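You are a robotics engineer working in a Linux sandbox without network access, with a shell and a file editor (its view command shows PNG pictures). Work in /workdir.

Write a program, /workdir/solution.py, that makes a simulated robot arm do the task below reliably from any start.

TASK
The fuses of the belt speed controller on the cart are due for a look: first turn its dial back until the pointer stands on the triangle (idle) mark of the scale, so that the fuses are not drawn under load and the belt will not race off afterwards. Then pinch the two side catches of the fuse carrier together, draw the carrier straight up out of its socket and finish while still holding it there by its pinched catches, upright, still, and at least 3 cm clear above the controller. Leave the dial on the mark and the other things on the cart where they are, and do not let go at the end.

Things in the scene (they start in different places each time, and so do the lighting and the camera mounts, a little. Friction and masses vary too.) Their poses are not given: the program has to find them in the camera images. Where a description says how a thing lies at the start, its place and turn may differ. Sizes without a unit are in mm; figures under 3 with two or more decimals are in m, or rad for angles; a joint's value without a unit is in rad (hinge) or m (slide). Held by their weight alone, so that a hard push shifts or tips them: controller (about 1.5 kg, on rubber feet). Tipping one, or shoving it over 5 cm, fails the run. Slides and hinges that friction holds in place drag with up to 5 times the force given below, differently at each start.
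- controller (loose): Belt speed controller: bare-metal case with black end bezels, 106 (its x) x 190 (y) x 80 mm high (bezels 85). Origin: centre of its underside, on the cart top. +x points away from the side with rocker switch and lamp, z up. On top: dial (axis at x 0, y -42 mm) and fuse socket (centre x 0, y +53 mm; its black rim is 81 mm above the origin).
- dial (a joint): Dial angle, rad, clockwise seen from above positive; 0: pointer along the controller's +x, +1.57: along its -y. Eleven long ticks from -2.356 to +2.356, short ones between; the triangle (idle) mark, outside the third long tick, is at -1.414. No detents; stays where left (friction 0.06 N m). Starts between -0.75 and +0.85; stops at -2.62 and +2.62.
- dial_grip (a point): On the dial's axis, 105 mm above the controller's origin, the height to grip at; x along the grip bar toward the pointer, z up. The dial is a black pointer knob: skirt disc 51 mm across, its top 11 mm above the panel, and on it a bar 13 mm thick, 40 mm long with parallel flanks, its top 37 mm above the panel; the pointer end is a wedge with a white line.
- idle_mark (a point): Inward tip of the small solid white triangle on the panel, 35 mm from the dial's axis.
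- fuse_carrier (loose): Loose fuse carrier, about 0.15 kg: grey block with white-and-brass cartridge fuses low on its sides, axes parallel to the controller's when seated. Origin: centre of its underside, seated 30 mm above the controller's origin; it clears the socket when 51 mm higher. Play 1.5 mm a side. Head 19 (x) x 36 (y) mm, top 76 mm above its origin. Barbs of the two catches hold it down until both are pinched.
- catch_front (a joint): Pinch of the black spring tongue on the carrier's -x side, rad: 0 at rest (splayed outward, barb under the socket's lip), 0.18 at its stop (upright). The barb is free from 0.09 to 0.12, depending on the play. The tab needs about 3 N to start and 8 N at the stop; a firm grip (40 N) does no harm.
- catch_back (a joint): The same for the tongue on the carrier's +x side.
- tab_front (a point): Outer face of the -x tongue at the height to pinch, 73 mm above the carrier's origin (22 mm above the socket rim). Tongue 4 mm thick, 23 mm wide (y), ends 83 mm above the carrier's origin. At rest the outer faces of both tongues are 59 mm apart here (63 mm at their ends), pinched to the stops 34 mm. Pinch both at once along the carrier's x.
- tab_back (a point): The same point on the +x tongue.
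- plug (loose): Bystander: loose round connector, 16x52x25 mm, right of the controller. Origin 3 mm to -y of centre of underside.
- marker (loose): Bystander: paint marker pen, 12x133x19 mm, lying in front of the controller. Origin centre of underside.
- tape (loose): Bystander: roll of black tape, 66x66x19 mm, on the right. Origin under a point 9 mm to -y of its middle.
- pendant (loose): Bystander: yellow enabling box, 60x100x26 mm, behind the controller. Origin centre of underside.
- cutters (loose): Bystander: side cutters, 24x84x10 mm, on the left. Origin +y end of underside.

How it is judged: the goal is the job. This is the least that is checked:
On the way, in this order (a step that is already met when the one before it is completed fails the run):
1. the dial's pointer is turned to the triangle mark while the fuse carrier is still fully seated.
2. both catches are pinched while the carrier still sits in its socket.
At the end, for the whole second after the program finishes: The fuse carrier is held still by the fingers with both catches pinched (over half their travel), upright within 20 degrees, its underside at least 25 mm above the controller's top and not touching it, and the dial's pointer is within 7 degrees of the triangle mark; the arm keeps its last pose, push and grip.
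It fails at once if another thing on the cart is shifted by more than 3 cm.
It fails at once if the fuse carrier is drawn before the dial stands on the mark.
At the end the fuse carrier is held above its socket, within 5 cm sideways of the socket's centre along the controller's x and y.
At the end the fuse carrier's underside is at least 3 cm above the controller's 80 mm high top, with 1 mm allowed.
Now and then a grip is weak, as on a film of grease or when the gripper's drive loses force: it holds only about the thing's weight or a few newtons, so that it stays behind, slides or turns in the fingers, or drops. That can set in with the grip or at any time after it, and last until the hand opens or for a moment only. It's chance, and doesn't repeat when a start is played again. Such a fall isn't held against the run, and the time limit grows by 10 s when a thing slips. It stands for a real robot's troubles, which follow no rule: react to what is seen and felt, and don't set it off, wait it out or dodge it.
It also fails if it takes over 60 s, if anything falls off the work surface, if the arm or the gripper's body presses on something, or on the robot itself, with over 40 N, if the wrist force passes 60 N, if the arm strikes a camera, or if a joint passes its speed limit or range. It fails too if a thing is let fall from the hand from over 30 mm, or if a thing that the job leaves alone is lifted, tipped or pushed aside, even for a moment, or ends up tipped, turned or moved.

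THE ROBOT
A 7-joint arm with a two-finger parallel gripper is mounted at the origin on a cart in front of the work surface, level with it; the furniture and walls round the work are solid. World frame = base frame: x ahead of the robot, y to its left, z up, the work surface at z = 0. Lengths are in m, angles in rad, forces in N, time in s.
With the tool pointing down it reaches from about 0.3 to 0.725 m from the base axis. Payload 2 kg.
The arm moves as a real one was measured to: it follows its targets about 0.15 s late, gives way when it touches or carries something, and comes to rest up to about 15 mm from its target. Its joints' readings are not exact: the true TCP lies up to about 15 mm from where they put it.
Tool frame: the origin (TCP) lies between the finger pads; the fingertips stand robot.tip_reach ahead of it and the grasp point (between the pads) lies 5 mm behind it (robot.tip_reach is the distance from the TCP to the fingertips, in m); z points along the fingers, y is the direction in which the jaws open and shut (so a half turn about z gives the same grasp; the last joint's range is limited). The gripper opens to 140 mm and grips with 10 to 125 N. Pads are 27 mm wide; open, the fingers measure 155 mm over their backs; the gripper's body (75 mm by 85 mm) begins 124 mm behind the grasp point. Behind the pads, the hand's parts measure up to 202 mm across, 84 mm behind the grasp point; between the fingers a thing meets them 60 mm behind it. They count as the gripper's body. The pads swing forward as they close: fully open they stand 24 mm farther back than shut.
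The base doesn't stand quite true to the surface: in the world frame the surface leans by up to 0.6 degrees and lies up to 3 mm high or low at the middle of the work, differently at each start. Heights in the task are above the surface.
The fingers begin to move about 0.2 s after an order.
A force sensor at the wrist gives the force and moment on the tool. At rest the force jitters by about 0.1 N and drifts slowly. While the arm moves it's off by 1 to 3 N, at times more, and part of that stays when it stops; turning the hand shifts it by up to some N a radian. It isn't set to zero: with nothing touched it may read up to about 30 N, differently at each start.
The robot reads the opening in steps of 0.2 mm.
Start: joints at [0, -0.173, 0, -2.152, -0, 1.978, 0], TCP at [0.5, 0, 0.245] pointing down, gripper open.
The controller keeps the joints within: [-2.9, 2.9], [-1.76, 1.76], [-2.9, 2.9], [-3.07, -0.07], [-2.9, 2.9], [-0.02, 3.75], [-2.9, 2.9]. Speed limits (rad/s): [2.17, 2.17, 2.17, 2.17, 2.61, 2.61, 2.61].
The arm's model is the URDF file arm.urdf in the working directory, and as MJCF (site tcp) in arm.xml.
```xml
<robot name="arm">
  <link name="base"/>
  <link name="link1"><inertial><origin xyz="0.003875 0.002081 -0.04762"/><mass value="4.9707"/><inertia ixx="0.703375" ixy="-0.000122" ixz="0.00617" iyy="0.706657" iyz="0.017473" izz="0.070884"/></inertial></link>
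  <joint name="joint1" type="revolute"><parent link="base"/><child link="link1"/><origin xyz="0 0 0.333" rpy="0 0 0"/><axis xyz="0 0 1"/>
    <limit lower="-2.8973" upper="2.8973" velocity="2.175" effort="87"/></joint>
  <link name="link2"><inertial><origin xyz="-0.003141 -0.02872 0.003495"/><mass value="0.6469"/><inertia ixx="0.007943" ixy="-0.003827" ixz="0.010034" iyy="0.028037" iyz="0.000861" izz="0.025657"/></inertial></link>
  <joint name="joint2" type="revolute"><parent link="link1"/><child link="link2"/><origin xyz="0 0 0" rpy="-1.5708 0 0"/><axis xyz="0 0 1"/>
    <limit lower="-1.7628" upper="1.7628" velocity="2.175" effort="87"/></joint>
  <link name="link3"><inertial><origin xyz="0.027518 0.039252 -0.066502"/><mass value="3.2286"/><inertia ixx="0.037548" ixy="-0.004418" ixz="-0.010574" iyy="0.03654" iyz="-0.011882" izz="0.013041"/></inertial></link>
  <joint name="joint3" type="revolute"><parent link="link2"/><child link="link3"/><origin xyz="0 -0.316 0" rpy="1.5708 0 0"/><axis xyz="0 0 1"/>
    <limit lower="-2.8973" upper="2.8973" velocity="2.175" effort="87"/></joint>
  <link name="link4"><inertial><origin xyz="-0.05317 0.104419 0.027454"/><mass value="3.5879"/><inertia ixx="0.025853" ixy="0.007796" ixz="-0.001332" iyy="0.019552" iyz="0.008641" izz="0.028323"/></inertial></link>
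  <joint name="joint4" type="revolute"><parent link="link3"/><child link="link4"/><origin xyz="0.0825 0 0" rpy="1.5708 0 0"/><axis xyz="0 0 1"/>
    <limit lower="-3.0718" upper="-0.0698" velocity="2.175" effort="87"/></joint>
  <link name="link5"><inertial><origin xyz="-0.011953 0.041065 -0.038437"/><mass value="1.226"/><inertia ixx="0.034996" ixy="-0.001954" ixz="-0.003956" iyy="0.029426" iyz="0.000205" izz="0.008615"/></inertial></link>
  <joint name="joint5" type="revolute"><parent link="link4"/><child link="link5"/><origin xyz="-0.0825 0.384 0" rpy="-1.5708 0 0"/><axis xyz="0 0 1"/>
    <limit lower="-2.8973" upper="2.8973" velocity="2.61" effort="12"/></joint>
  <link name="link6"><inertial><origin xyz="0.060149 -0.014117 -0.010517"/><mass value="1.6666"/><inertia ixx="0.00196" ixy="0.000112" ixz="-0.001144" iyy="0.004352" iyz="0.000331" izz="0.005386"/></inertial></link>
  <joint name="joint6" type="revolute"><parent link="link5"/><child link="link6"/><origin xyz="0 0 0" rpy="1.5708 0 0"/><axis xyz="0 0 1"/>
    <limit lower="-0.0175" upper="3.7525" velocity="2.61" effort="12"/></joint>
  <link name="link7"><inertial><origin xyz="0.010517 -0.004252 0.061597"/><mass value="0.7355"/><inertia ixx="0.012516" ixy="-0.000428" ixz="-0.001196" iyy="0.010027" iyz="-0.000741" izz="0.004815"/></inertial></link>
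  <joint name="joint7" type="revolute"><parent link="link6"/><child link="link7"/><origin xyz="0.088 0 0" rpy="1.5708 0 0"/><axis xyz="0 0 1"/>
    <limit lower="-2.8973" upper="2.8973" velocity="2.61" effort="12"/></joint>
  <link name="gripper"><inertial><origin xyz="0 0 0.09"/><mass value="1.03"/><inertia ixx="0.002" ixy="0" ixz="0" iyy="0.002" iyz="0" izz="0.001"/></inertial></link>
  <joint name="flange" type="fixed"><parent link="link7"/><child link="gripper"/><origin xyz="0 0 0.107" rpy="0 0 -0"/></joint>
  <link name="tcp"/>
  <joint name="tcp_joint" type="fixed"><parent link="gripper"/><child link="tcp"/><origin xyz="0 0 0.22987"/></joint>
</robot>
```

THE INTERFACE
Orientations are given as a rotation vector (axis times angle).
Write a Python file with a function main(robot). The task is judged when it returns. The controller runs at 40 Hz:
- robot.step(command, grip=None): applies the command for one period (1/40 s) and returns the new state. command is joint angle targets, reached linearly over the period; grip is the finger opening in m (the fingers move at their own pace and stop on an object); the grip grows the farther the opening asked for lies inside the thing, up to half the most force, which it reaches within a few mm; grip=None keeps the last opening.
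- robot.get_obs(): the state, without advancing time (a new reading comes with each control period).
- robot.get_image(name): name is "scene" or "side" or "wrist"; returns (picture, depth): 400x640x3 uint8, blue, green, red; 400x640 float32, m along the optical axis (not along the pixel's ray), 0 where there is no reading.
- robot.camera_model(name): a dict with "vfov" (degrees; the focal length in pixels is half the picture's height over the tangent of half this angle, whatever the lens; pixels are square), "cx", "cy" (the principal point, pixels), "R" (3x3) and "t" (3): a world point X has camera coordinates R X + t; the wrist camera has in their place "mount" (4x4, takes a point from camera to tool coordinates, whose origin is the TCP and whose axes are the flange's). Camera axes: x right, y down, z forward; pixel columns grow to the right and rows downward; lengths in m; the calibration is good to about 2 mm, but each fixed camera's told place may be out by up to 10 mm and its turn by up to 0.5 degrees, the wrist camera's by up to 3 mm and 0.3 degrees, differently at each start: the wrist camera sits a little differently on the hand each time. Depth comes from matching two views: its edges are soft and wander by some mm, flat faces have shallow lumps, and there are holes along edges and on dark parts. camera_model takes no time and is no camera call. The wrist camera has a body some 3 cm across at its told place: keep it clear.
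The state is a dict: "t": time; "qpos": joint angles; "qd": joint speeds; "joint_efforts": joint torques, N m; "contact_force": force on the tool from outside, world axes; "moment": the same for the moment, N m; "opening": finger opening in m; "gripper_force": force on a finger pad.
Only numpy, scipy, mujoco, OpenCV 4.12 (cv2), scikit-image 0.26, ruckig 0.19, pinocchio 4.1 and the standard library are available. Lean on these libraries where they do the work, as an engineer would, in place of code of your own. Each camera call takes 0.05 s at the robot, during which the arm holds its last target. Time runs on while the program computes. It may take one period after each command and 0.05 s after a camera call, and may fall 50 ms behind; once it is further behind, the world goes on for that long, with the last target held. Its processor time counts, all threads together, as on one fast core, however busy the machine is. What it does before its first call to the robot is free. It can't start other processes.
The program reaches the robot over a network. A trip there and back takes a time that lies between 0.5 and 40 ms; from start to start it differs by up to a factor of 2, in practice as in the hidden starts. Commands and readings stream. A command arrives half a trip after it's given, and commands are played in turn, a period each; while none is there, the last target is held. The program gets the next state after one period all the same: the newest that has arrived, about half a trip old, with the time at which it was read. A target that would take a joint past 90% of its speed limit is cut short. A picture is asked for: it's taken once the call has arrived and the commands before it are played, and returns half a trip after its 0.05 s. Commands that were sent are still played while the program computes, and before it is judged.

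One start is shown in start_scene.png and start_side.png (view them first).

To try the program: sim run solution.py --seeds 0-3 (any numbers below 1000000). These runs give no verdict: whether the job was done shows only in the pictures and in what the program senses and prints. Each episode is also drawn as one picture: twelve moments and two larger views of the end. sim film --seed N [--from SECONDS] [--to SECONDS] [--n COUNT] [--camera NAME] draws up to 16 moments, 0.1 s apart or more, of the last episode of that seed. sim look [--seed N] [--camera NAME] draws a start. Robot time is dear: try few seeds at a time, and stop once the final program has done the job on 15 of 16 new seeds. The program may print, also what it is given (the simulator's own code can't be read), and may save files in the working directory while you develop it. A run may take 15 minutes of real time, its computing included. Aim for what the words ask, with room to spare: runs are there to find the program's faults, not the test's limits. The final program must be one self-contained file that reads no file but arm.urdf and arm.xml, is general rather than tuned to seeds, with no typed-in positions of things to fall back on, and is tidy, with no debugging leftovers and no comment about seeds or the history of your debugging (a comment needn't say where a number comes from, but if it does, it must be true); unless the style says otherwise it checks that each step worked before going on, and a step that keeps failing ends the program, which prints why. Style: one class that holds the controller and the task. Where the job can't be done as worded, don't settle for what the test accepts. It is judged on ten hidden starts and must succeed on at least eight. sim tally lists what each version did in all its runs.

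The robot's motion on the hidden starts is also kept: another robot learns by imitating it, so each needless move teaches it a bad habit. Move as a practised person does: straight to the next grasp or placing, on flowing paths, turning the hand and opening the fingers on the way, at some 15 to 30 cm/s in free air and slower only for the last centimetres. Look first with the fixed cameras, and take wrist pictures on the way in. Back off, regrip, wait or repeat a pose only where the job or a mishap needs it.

View /workdir/start_scene.png

View /workdir/start_side.png

```bash
cd /workdir; ls -la; cat arm.xml; sim --help; nproc
```

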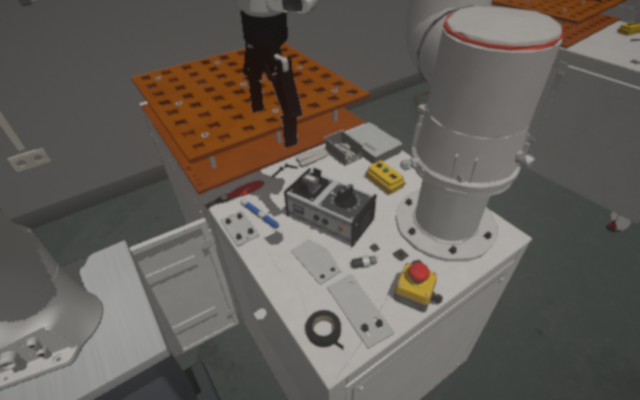

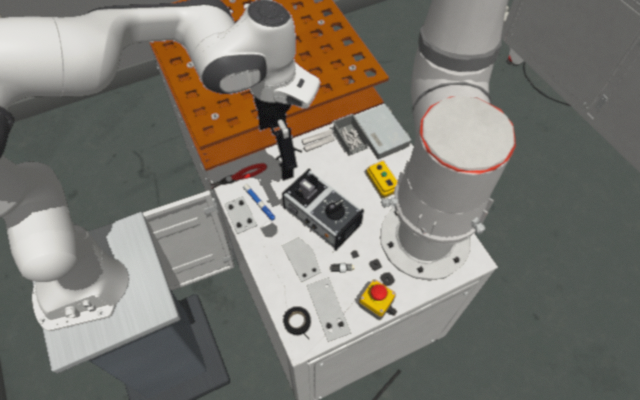

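```text
total 608
drwxr-xr-x  3 agent agent   4096 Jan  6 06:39 .
drwxr-xr-x 23 root  root    4096 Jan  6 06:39 ..
-rw-r--r--  1 agent agent   3564 Jan  1  1970 arm.urdf
-rw-r--r--  1 agent agent   2536 Jan  1  1970 arm.xml
drwxr-xr-x  2 agent agent   4096 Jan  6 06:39 pics
-rw-r--r--  1 agent agent 256971 Jan  1  1970 start_scene.png
-rw-r--r--  1 agent agent 343488 Jan  1  1970 start_side.png
<mujoco model="arm">
  <compiler angle="radian" eulerseq="XYZ"/>
  <worldbody>
    <body name="link1" pos="0 0 0.333" euler="0 0 0">
      <joint name="joint1" axis="0 0 1" range="-2.8973 2.8973" armature="0.178"/>
      <inertial pos="0.003875 0.002081 -0.04762" mass="4.9707" fullinertia="0.703375 0.706657 0.070884 -0.000122 0.00617 0.017473"/>
      <body name="link2" pos="0 0 0" euler="-1.5708 0 0">
        <joint name="joint2" axis="0 0 1" range="-1.7628 1.7628" armature="0.224"/>
        <inertial pos="-0.003141 -0.02872 0.003495" mass="0.6469" fullinertia="0.007943 0.028037 0.025657 -0.003827 0.010034 0.000861"/>
        <body name="link3" pos="0 -0.316 0" euler="1.5708 0 0">
          <joint name="joint3" axis="0 0 1" range="-2.8973 2.8973" armature="0.163"/>
          <inertial pos="0.027518 0.039252 -0.066502" mass="3.2286" fullinertia="0.037548 0.03654 0.013041 -0.004418 -0.010574 -0.011882"/>
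          <body name="link4" pos="0.0825 0 0" euler="1.5708 0 0">
            <joint name="joint4" axis="0 0 1" range="-3.0718 -0.0698" armature="0.0147"/>
            <inertial pos="-0.05317 0.104419 0.027454" mass="3.5879" fullinertia="0.025853 0.019552 0.028323 0.007796 -0.001332 0.008641"/>
            <body name="link5" pos="-0.0825 0.384 0" euler="-1.5708 0 0">
              <joint name="joint5" axis="0 0 1" range="-2.8973 2.8973" armature="0.0793"/>
              <inertial pos="-0.011953 0.041065 -0.038437" mass="1.226" fullinertia="0.034996 0.029426 0.008615 -0.001954 -0.003956 0.000205"/>
              <body name="link6" pos="0 0 0" euler="1.5708 0 0">
                <joint name="joint6" axis="0 0 1" range="-0.0175 3.7525" armature="0.0414"/>
                <inertial pos="0.060149 -0.014117 -0.010517" mass="1.6666" fullinertia="0.00196 0.004352 0.005386 0.000112 -0.001144 0.000331"/>
                <body name="link7" pos="0.088 0 0" euler="1.5708 0 0">
                  <joint name="joint7" axis="0 0 1" range="-2.8973 2.8973" armature="0.0268"/>
                  <inertial pos="0.010517 -0.004252 0.061597" mass="0.7355" fullinertia="0.012516 0.010027 0.004815 -0.000428 -0.001196 -0.000741"/>
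                  <body name="gripper" pos="0 0 0.107" euler="0 0 -0">
                    <inertial pos="0 0 0.090" mass="1.03" diaginertia="0.002 0.002 0.001"/>
                    <site name="tcp" pos="0 0 0.22987"/>
                  </body>
                </body>
              </body>
            </body>
          </body>
        </body>
      </body>
    </body>
  </worldbody>
</mujoco>usage: sim [-h] {run,look,film,tally} ...

positional arguments:
  {run,look,film,tally}

options:
  -h, --help            show this help message and exit
4
```

```bash
cd /workdir; sim run --help; sim look --help; sim film --help; mkdir -p dev data
cat > dev/grab.py <<'E'
import numpy as np, pickle, time, os
def main(robot):
    o=robot.get_obs(); print(o, robot.tip_reach, [a for a in dir(robot) if not a.startswith('_')])
    d={'obs':o}
    for n in ['scene','side','wrist']:
        d[n]=(robot.get_image(n),robot.camera_model(n)); print(n,d[n][1], robot.get_obs()['t'])
    i=0
    while os.path.exists(f'/workdir/data/g{i}.pk'): i+=1
    pickle.dump(d,open(f'/workdir/data/g{i}.pk','wb'))
E
sim run dev/grab.py --seeds 0-3; ls data pics
```

```text
usage: sim run [-h] [--seeds SEEDS] [--film] program

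positional arguments:
  program

options:
  -h, --help     show this help message and exit
  --seeds SEEDS
  --film
usage: sim look [-h] [--seed SEED] [--camera CAMERA]

options:
  -h, --help       show this help message and exit
  --seed SEED
  --camera CAMERA
usage: sim film [-h] [--seed SEED] [--from START] [--to STOP] [--n N]
                [--camera CAMERA]

options:
  -h, --help       show this help message and exit
  --seed SEED
  --from START
  --to STOP
  --n N
  --camera CAMERA
seed 0: ran (1.47 s)
  peaks (forces smoothed over 0.04 s; joint_speed as a share of its limit): {'wrist_N': 0.02, 'joint_speed': 0.0}
  printed:
    {'t': 0.0, 'qpos': array([-8.61073634e-07, -1.74161242e-01,  2.30469429e-06, -2.15455079e+00,
           -1.73548857e-08,  1.97831879e+00,  2.25676501e-06]), 'qd': array([-0.00126949, -0.0005675 , -0.00089876, -0.00028181,  0.00039543,
            0.00147722,  0.00036861]), 'joint_efforts': array([ -0.19547203, -25.80296501,  -0.33575132,  24.37430197,
             0.65334123,   2.68260084,   0.06198866]), 'contact_force': array([  9.45669435,  18.53051209, -31.06123621]), 'moment': array([ 0.31200652, -0.24699095, -0.05421622]), 'gripper_force': 0.0, 'opening': 0.13994399999999999} 0.014 ['Unreachable', 'camera_model', 'get_image', 'get_obs', 'step', 'tip_reach']
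    scene {'vfov': 56.3533796578176, 'cx': 324.65531672536264, 'cy': 196.3120840488161, 'R': array([[ 0.81061185, -0.5847412 , -0.03140313],
           [-0.41334475, -0.53337505, -0.73800893],
           [ 0.41479458,  0.6112191 , -0.67405984]]), 't': array([-0.50468657,  0.2597159 ,  0.71315176])} 0.0583
    side {'vfov': 41.69804580219569, 'cx': 319.9769625243587, 'cy': 194.73655178365792, 'R': array([[ 0.87906729, -0.47627734, -0.02001476],
           [-0.42324756, -0.76049554, -0.49245106],
           [ 0.21932215,  0.44136881, -0.87010997]]), 't': array([-0.53706101,  0.22722969,  1.29583023])} 0.1083
    wrist {'vfov': 53.48269243634301, 'cx': 319.99719472983304, 'cy': 206.75088837054878, 'mount': array([[ 1.43499150e-04,  9.77760782e-01,  2.09723227e-01,
            -6.97711269e-02],
           [-9.99999954e-01,  1.96678349e-04, -2.32712581e-04,
             4.06171277e-03],
           [-2.68785253e-04, -2.09723184e-01,  9.77760765e-01,
            -2.10120459e-01],
           [ 0.00000000e+00,  0.00000000e+00,  0.00000000e+00,
             1.00000000e+00]])} 0.1667
seed 1: ran (1.47 s)
  peaks (forces smoothed over 0.04 s; joint_speed as a share of its limit): {'wrist_N': 0.03, 'joint_speed': 0.0}
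  printed:
    {'t': 0.0, 'qpos': array([ 4.15127154e-07, -1.74153208e-01,  3.77185875e-07, -2.15454462e+00,
            3.22376782e-07,  1.97832038e+00, -3.60909759e-07]), 'qd': array([-0.0010682 ,  0.00033004,  0.00147419,  0.00120348,  0.00083414,
            0.00075287,  0.00050901]), 'joint_efforts': array([ -0.04087411, -25.51452266,  -0.13443886,  24.48337457,
             0.71033052,   2.72242428,   0.06088822]), 'contact_force': array([  2.8575074 , -17.4127492 ,  -8.00273554]), 'moment': array([-0.0510118 ,  0.10165554, -0.25518611]), 'gripper_force': 0.0, 'opening': 0.13994399999999999} 0.014 ['Unreachable', 'camera_model', 'get_image', 'get_obs', 'step', 'tip_reach']
    scene {'vfov': 56.3533796578176, 'cx': 324.65531672536264, 'cy': 196.3120840488161, 'R': array([[ 0.81122363, -0.58465845, -0.00952461],
           [-0.40048636, -0.5436657 , -0.7375895 ],
           [ 0.42605973,  0.60216451, -0.6751822 ]]), 't': array([-0.52417702,  0.27410172,  0.68329692])} 0.0583
    side {'vfov': 41.69804580219569, 'cx': 319.9769625243587, 'cy': 194.73655178365792, 'R': array([[ 0.89063497, -0.45451547, -0.01360253],
           [-0.40932439, -0.78833536, -0.45932657],
           [ 0.19804768,  0.41466015, -0.88816331]]), 't': array([-0.55292849,  0.19755936,  1.31972973])} 0.1083
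    wrist {'vfov': 53.48269243634301, 'cx': 319.99719472983304, 'cy': 206.75088837054878, 'mount': array([[ 1.43499150e-04,  9.77760782e-01,  2.09723227e-01,
            -6.97710693e-02],
           [-9.99999954e-01,  1.96678349e-04, -2.32712581e-04,
             4.06095069e-03],
           [-2.68785253e-04, -2.09723184e-01,  9.77760765e-01,
            -2.10119935e-01],
           [ 0.00000000e+00,  0.00000000e+00,  0.00000000e+00,
             1.00000000e+00]])} 0.1667
seed 2: ran (1.47 s)
  peaks (forces smoothed over 0.04 s; joint_speed as a share of its limit): {'wrist_N': 0.04, 'joint_speed': 0.0}
  printed:
    {'t': 0.0, 'qpos': array([ 2.07427570e-06, -1.74161479e-01,  1.11668000e-06, -2.15455245e+00,
           -1.29168279e-06,  1.97832274e+00,  2.02351692e-07]), 'qd': array([ 0.00073024,  0.00048308,  0.00042646, -0.0008982 ,  0.00041663,
            0.00031718,  0.00042044]), 'joint_efforts': array([-2.29331703e-01, -2.58541000e+01, -4.29984524e-01,  2.43628180e+01,
            6.66250008e-01,  2.68177727e+00,  3.28466419e-03]), 'contact_force': array([ -0.70388104,  -6.84329358, -26.58860227]), 'moment': array([ 0.46269255, -0.05494251,  0.00063577]), 'gripper_force': 0.0, 'opening': 0.13994399999999999} 0.014 ['Unreachable', 'camera_model', 'get_image', 'get_obs', 'step', 'tip_reach']
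    scene {'vfov': 56.3533796578176, 'cx': 324.65531672536264, 'cy': 196.3120840488161, 'R': array([[ 0.81688609, -0.57679695, -0.00154451],
           [-0.39082993, -0.55153783, -0.73692468],
           [ 0.42420405,  0.60258717, -0.6759731 ]]), 't': array([-0.5139063 ,  0.24151591,  0.70902308])} 0.0583
    side {'vfov': 41.69804580219569, 'cx': 319.9769625243587, 'cy': 194.73655178365792, 'R': array([[ 0.89192048, -0.45209921, -0.00917416],
           [-0.39324434, -0.76547374, -0.50932195],
           [ 0.22324147,  0.45788237, -0.86052715]]), 't': array([-0.55712774,  0.25233325,  1.301666  ])} 0.1083
    wrist {'vfov': 53.48269243634301, 'cx': 319.99719472983304, 'cy': 206.75088837054878, 'mount': array([[ 1.43499150e-04,  9.77760782e-01,  2.09723227e-01,
            -6.97720959e-02],
           [-9.99999954e-01,  1.96678349e-04, -2.32712581e-04,
             4.06019531e-03],
           [-2.68785253e-04, -2.09723184e-01,  9.77760765e-01,
            -2.10119317e-01],
           [ 0.00000000e+00,  0.00000000e+00,  0.00000000e+00,
             1.00000000e+00]])} 0.1667
seed 3: ran (1.47 s)
  peaks (forces smoothed over 0.04 s; joint_speed as a share of its limit): {'wrist_N': 0.03, 'joint_speed': 0.0}
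  printed:
    {'t': 0.0, 'qpos': array([ 7.65660157e-07, -1.74168477e-01, -1.45198972e-07, -2.15455872e+00,
            2.00218577e-06,  1.97831741e+00,  9.20058619e-07]), 'qd': array([ 7.61934296e-05,  8.73022155e-04, -2.66375371e-04, -8.69620915e-04,
           -2.59070927e-04, -8.83012996e-04,  1.08339639e-04]), 'joint_efforts': array([ -0.05987069, -26.06570759,  -0.27066863,  24.26761088,
             0.66657513,   2.69331264,   0.07198416]), 'contact_force': array([ 8.6696069 , -0.18485138,  0.51666462]), 'moment': array([-0.0055434 , -0.11969314,  0.00868149]), 'gripper_force': 0.0, 'opening': 0.13994399999999999} 0.014 ['Unreachable', 'camera_model', 'get_image', 'get_obs', 'step', 'tip_reach']
    scene {'vfov': 56.3533796578176, 'cx': 324.65531672536264, 'cy': 196.3120840488161, 'R': array([[ 0.83969854, -0.54230652,  0.02846035],
           [-0.34439756, -0.57231571, -0.74420767],
           [ 0.41987698,  0.61510842, -0.66734171]]), 't': array([-0.51447066,  0.23621071,  0.70134556])} 0.0583
    side {'vfov': 41.69804580219569, 'cx': 319.9769625243587, 'cy': 194.73655178365792, 'R': array([[ 0.8990298 , -0.43709043,  0.02640765],
           [-0.36716095, -0.78531168, -0.49847608],
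           [ 0.23861736,  0.43844899, -0.86650115]]), 't': array([-0.5606657 ,  0.20641008,  1.29403684])} 0.1083
    wrist {'vfov': 53.48269243634301, 'cx': 319.99719472983304, 'cy': 206.75088837054878, 'mount': array([[ 1.43499150e-04,  9.77760782e-01,  2.09723227e-01,
            -6.97712604e-02],
           [-9.99999954e-01,  1.96678349e-04, -2.32712581e-04,
             4.06128620e-03],
           [-2.68785253e-04, -2.09723184e-01,  9.77760765e-01,
            -2.10120152e-01],
           [ 0.00000000e+00,  0.00000000e+00,  0.00000000e+00,
             1.00000000e+00]])} 0.1667
4 run
data:
g0.pk
g1.pk
g2.pk
g3.pk

pics:
```

```bash
cd /workdir; ls -R . | head -30; cat > dev/v.py <<'E'
import pickle,cv2,numpy as np
rows=[]
for i in range(4):
    d=pickle.load(open(f'data/g{i}.pk','rb'))
    im,dp=d['wrist'][0]
    dc=cv2.applyColorMap(np.clip((dp-0.3)/0.2*255,0,255).astype(np.uint8),cv2.COLORMAP_JET); dc[dp==0]=0
    rows.append(np.hstack([im,dc]))
cv2.imwrite('pics/w.png',np.vstack(rows))
E
python dev/v.py
```

View /workdir/pics/w.png

```text
.:
arm.urdf
arm.xml
data
dev
pics
start_scene.png
start_side.png

./data:
g0.pk
g1.pk
g2.pk
g3.pk

./dev:
grab.py

./pics:
```

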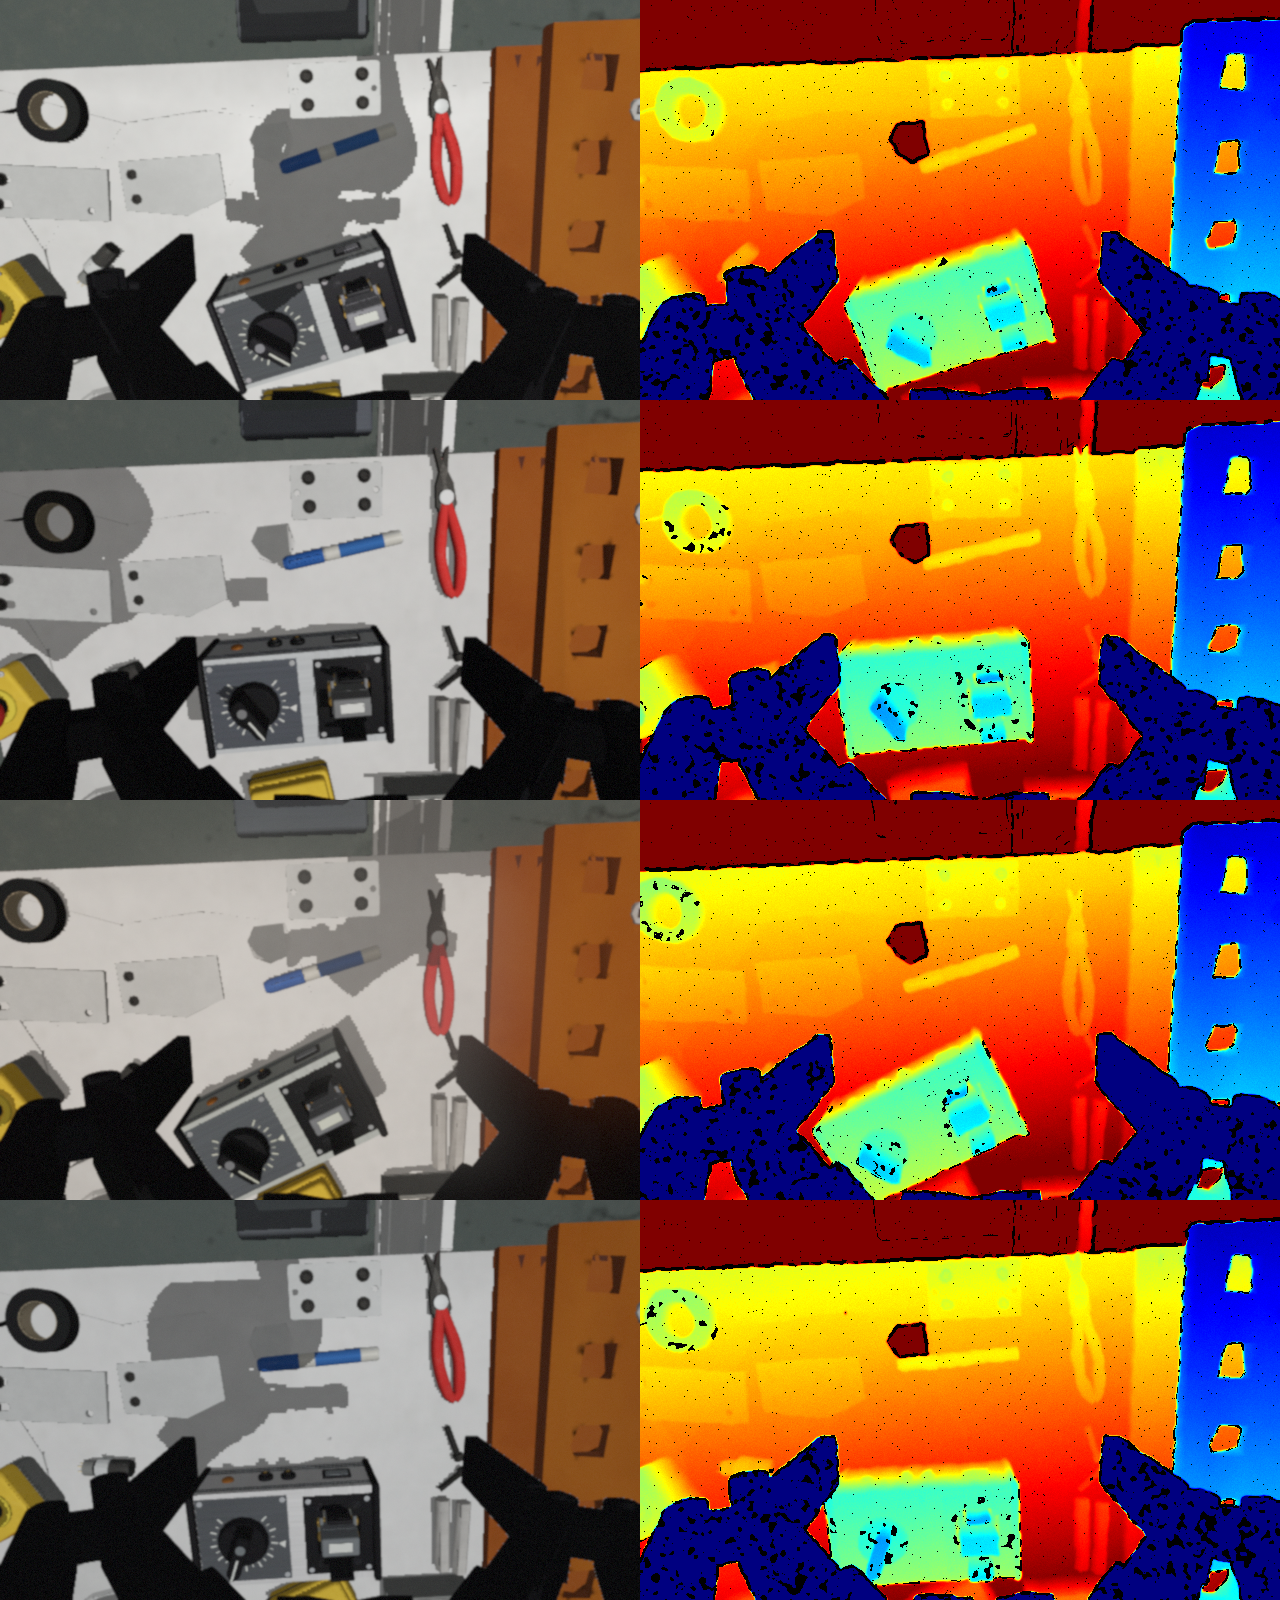

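```bash
cd /workdir; cat > dev/c.py <<'E'
import pickle,cv2,numpy as np,mujoco
M=mujoco.MjModel.from_xml_path('/workdir/arm.xml');D=mujoco.MjData(M)
def fk(q):
    D.qpos[:]=q;mujoco.mj_kinematics(M,D);T=np.eye(4);T[:3,:3]=D.site_xmat[0].reshape(3,3);T[:3,3]=D.site_xpos[0];return T
def pose(m,q):
    if 'mount' in m: return fk(q)@m['mount']
    T=np.eye(4);T[:3,:3]=m['R'];T[:3,3]=m['t'];return np.linalg.inv(T)
def cloud(dp,m,T):
    f=200/np.tan(np.radians(m['vfov'])/2);v,u=np.mgrid[:400,:640]
    P=np.stack([(u-m['cx'])/f*dp,(v-m['cy'])/f*dp,dp],-1)
    return P@T[:3,:3].T+T[:3,3]
E
cat > dev/v.py <<'E'
from c import *
rows=[]
for i in range(3):
    d=pickle.load(open(f'data/g{i}.pk','rb'));r=[]
    print(fk(d['obs']['qpos']).round(3))
    for n in ['scene','side','wrist']:
        (im,dp),m=d[n];T=pose(m,d['obs']['qpos']);print(T[:3,3])
        P=cloud(dp,m,T)[dp>0]
        P=P[P[:,2]>-.02];P=P[np.argsort(P[:,2])]
        H=np.zeros((500,500,3),np.uint8)
        col=cv2.applyColorMap(np.clip(P[:,2]/0.2*255,0,255).astype(np.uint8)[:,None],cv2.COLORMAP_JET)[:,0]
        a=((1.0-P[:,0])/.0015).astype(int);b=((.375-P[:,1])/.0015).astype(int);k=(a>=0)&(a<499)&(b>=0)&(b<499)
        for da in (0,1):
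          for db in (0,1): H[a[k]+da,b[k]+db]=col[k]
        r.append(H)
    rows.append(np.hstack(r))
cv2.imwrite('pics/w.png',np.vstack(rows))
E
python dev/v.py
```

View /workdir/pics/w.png

```text
[[ 1.     0.    -0.002  0.499]
 [ 0.    -1.     0.     0.   ]
 [-0.002 -0.    -1.     0.244]
 [ 0.     0.     0.     1.   ]]
[ 0.2188718  -0.57521725  0.65846898]
[ 0.27106124 -0.65033452  1.23898076]
[ 0.42954949 -0.00405784  0.45448105]
[[ 1.     0.    -0.002  0.499]
 [ 0.    -1.     0.     0.   ]
 [-0.002 -0.    -1.     0.244]
 [ 0.     0.     0.     1.   ]]
[ 0.21342409 -0.59046263  0.65646583]
[ 0.30555643 -0.65473245  1.24352662]
[ 0.42955147 -0.00405603  0.45447985]
[[ 1.     0.    -0.002  0.499]
 [ 0.    -1.     0.     0.   ]
 [-0.002 -0.    -1.     0.244]
 [ 0.     0.     0.     1.   ]]
[ 0.24387349 -0.56890198  0.65853189]
[ 0.31195391 -0.64281086  1.25535857]
[ 0.42955479 -0.00405769  0.45448002]
```

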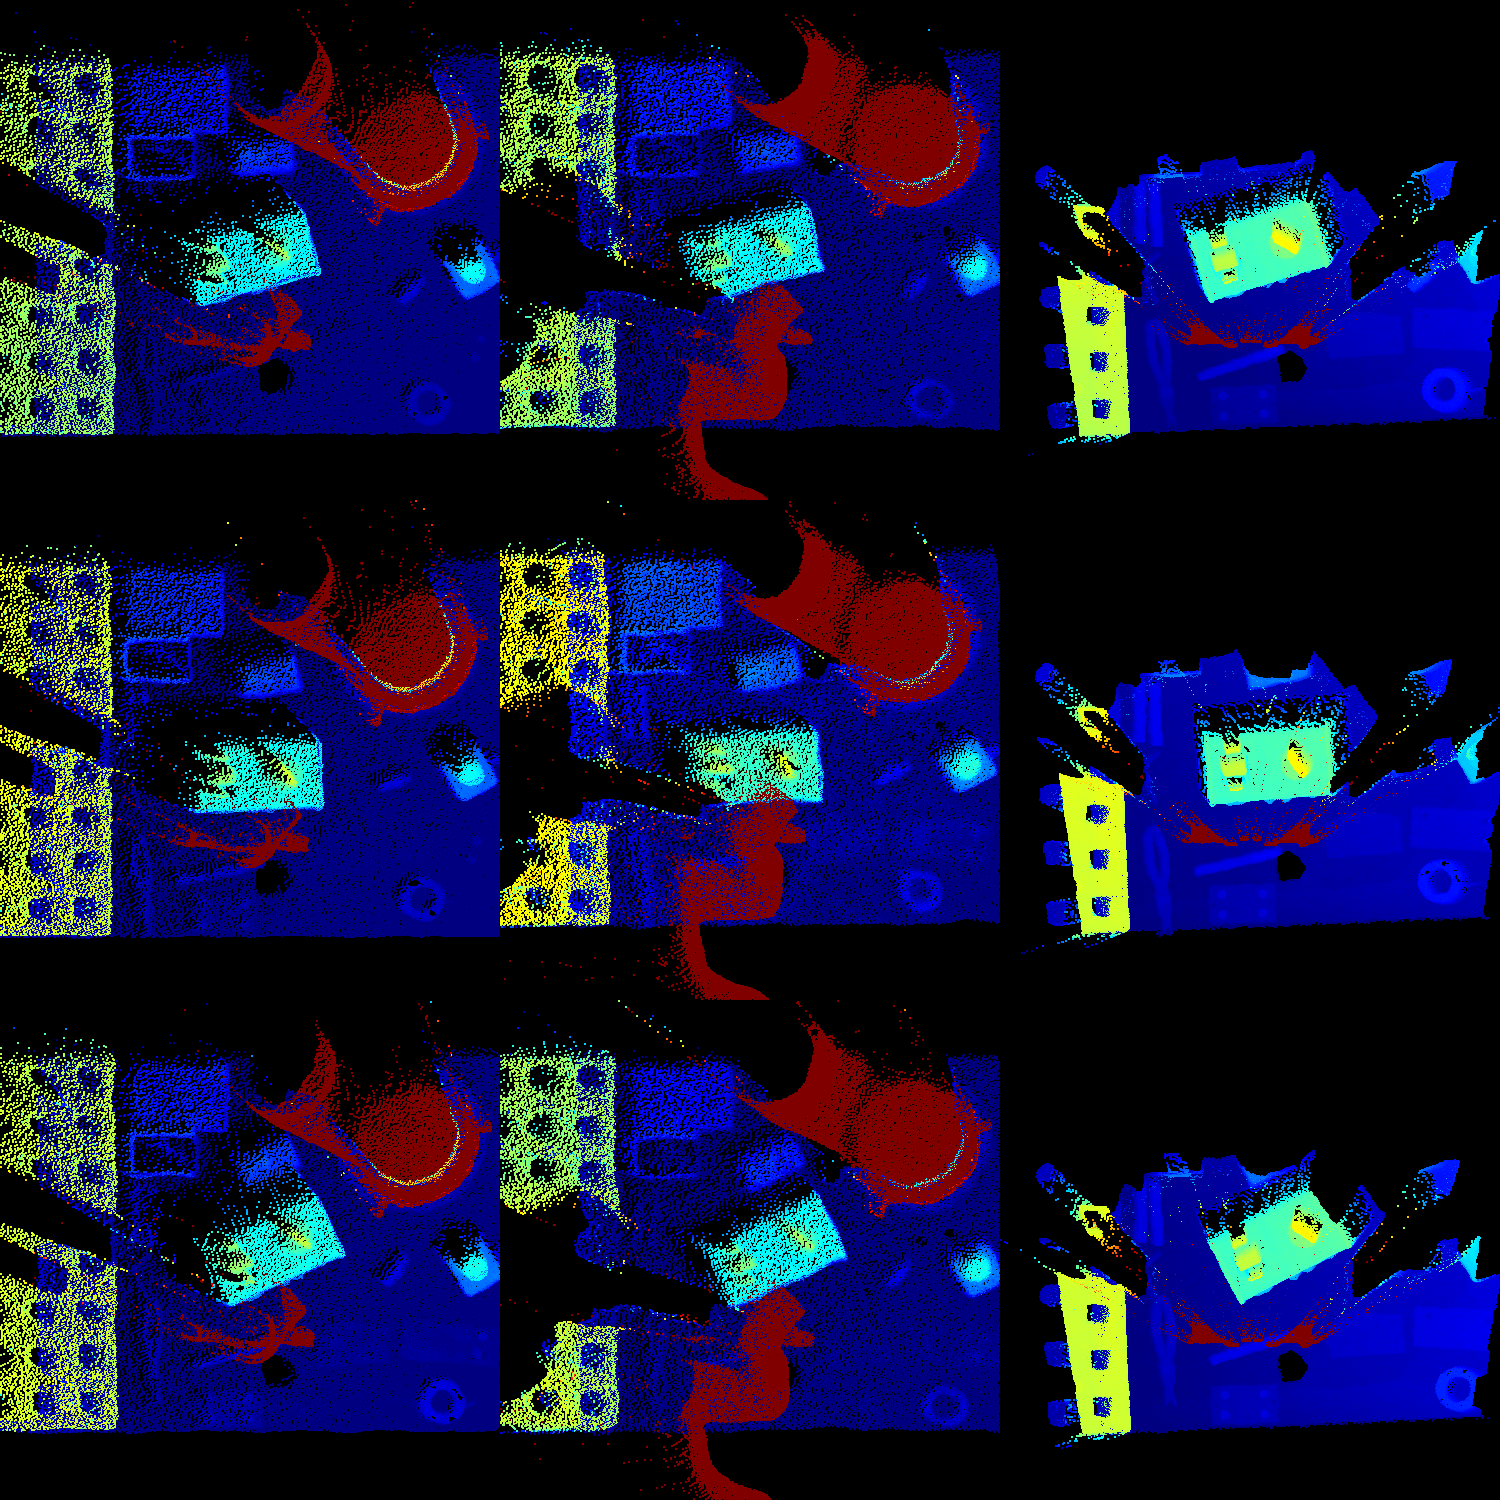

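```bash
cd /workdir; cat > dev/v2.py <<'E'
from c import *
d=pickle.load(open(f'data/g2.pk','rb'))
for n in ['scene','side']:
    (im,dp),m=d[n];T=pose(m,d['obs']['qpos'])
    P=cloud(dp,m,T)[dp>0]
    for z in np.arange(.15,.9,.05):
        Q=P[(P[:,2]>z)&(P[:,2]<z+.05)&(P[:,0]>.63)]
        r=np.hypot(Q[:,0]-.645,Q[:,1]+.075);r2=np.hypot(Q[:,0]-.62,Q[:,1]-.05)
        if len(r)>10:print(n,round(z,2),np.sort(r)[8].round(3),Q[np.argsort(r)[8]].round(3),np.sort(r2)[8].round(3))
E
python dev/v2.py
cat > dev/ex1.py <<'E'
import numpy as np, pickle, os, mujoco, cv2
from scipy.spatial.transform import Rotation as Ro
M=mujoco.MjModel.from_xml_path('arm.xml');D=mujoco.MjData(M)
def fk(q):
    D.qpos[:]=q;mujoco.mj_kinematics(M,D);T=np.eye(4);T[:3,:3]=D.site_xmat[0].reshape(3,3);T[:3,3]=D.site_xpos[0];return T
def ik(x,q):
    R=Ro.from_euler('z',x[3]).as_matrix()@np.diag([1,-1,-1.]);q=q.copy()
    for i in range(4):
        T=fk(q);mujoco.mj_comPos(M,D);J=np.zeros((6,7));mujoco.mj_jacSite(M,D,J[:3],J[3:],0)
        e=np.r_[x[:3]-T[:3,3],Ro.from_matrix(R@T[:3,:3].T).as_rotvec()]
        k=[0,1,3,4,5,6]
        q[k]+=np.linalg.solve(J[:,k],e)
    return q
def main(robot):
    o=robot.get_obs();q=o['qpos'].copy();log=[];pics=[]
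    def pic(n):
        o=robot.get_obs();r=robot.get_image(n);pics.append((n,r,robot.camera_model(n),o,robot.get_obs()));return r
    pic('scene');pic('side');im,dp=pic('wrist');m=robot.camera_model('wrist')
    f=200/np.tan(np.radians(m['vfov'])/2);v,u=np.mgrid[:400,:640];T=fk(q)@m['mount']
    P=np.stack([(u-m['cx'])/f*dp,(v-m['cy'])/f*dp,dp],-1)@T[:3,:3].T+T[:3,3]
    k=((P[...,2]>.07)&(P[...,2]<.15)&(dp>0)&(abs(P[...,1])<.15)).astype(np.uint8)
    k=cv2.morphologyEx(k,cv2.MORPH_OPEN,np.ones((5,5)))
    n,l,s,_=cv2.connectedComponentsWithStats(k);Q=P[l==1+np.argmax(s[1:,4])]
    z=np.median(Q[:,2]);Q=Q[abs(Q[:,2]-z)<.005]
    c,wh,a=cv2.minAreaRect((Q[:,:2]*1000).astype(np.float32));a=np.radians((a+45)%90-45);c=np.array(c)/1000
    ey=np.array([-np.sin(a),np.cos(a)]);print(c,wh,a,z)
    x=np.r_[fk(q)[:3,3],0]
    def go(g,T,grip,hold=1.0):
        nonlocal x,q
        n=int(T*40)
        for i in range(1,n+1+int(hold*40)):
            s=min(i/n,1);s=s**3*(10-15*s+6*s*s);xx=x+(g-x)*s;q=ik(xx,q);o=robot.step(q,grip);log.append((xx,q,o))
        x=g;print((fk(o['qpos'])[:3,3]-g[:3]).round(4),(o['qpos']-q).round(4),o['opening'],o['contact_force'].round(1))
        pic('wrist')
    dl=c-.042*ey;so=c+.053*ey
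    go(np.r_[dl,z+.11,a],1,.07)
    go(np.r_[dl,z+.07,a],.6,.05)
    go(np.r_[dl,z+.07,a+1.414],1.3,.03)
    go(np.r_[so,z+.07,a+1.57],1,.085)
    go(np.r_[so,z+.16,a+1.57],1,.034)
    i=0
    while os.path.exists(f'/workdir/data/e{i}.pk'): i+=1
    pickle.dump((log,pics),open(f'/workdir/data/e{i}.pk','wb'))
E
sim run dev/ex1.py --seeds 0-1
```

```text
scene 0.15 0.116 [ 0.679 -0.186  0.193] 0.24
scene 0.2 0.122 [ 0.676 -0.193  0.202] 0.238
scene 0.25 0.127 [ 0.733 -0.166  0.257] 0.242
scene 0.3 0.137 [ 0.754 -0.159  0.341] 0.214
scene 0.35 0.135 [ 0.761 -0.143  0.369] 0.213
scene 0.4 0.139 [ 0.739 -0.178  0.402] 0.218
scene 0.45 0.144 [ 0.735 -0.188  0.45 ] 0.228
side 0.15 0.118 [ 0.679 -0.188  0.177] 0.241
side 0.2 0.126 [ 0.676 -0.197  0.204] 0.242
side 0.25 0.134 [ 0.753 -0.155  0.25 ] 0.249
side 0.3 0.142 [ 0.725 -0.192  0.305] 0.221
side 0.35 0.138 [ 0.763 -0.147  0.393] 0.215
side 0.4 0.139 [ 0.744 -0.172  0.412] 0.219
side 0.45 0.149 [ 0.736 -0.192  0.45 ] 0.222
side 0.5 0.193 [ 0.837 -0.052  0.502] 0.23
side 0.55 0.209 [ 0.854 -0.063  0.558] 0.258
seed 0: ran (11.83 s, 0.16 s of it while the program computed)
  peaks (forces smoothed over 0.04 s; joint_speed as a share of its limit): {'wrist_N': 1.91, 'joint_speed': 0.74}
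  printed:
    [ 0.63808502 -0.04056799] (107.40873718261719, 191.666259765625) 0.040906824295078824 0.09484176230669183
    [ 0.0013 -0.0004 -0.0023] [ 0.0096 -0.0103 -0.0098 -0.0244  0.      0.0298  0.0153] 0.070056 [  9.4  18.7 -31.3]
    [-0.0058  0.0004 -0.0028] [ 0.0096  0.0035 -0.0098  0.0022  0.     -0.0184  0.0152] 0.050064 [  9.4  18.6 -31.2]
    [-0.0057  0.0004 -0.0027] [ 0.0096  0.0035 -0.0098  0.0022  0.     -0.0179  0.0154] 0.030071999999999998 [  4.8  16.1 -31.1]
    [-0.0023  0.0016 -0.0031] [-0.0056  0.0192  0.0079  0.0252  0.     -0.0304  0.0165] 0.085008 [  5.   15.4 -31.1]
    [ 0.0019  0.0015 -0.0024] [-0.0056 -0.0089  0.0079 -0.0219  0.      0.0276  0.0164] 0.033936 [  4.6  15.1 -31.1]
seed 1: ran (11.79 s, 0.12 s of it while the program computed)
  peaks (forces smoothed over 0.04 s; joint_speed as a share of its limit): {'wrist_N': 2.05, 'joint_speed': 0.74}
  printed:
    [ 0.63701624 -0.04501172] (106.70472717285156, 193.74725341796875) 0.4837635781975435 0.08957596404078538
    [ 0.0012 -0.0006 -0.002 ] [ 0.0091 -0.0115 -0.0097 -0.0258  0.      0.0302  0.0151] 0.070056 [  3.7 -16.3  -8. ]
    [-0.0058  0.0002 -0.0028] [ 0.0091  0.0033 -0.0097  0.0019  0.     -0.0178  0.0151] 0.050064 [  3.7 -16.3  -8. ]
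    [-0.0057  0.0002 -0.0027] [ 0.0091  0.0033 -0.0097  0.0019  0.     -0.0177  0.0153] 0.030071999999999998 [  2.8 -13.1  -7.8]
    [-0.003   0.0017 -0.003 ] [-0.0054  0.0176  0.0078  0.0226  0.     -0.0306  0.0167] 0.085008 [  2.5 -12.9  -7.8]
    [ 0.002   0.0015 -0.0026] [-0.0054 -0.0068  0.0078 -0.0191  0.      0.026   0.0165] 0.033936 [  2.5 -12.9  -7.8]
seed 0 drawn, picture: /workdir/pics/film_6_0.png
seed 1 drawn, picture: /workdir/pics/film_6_1.png
2 run
```

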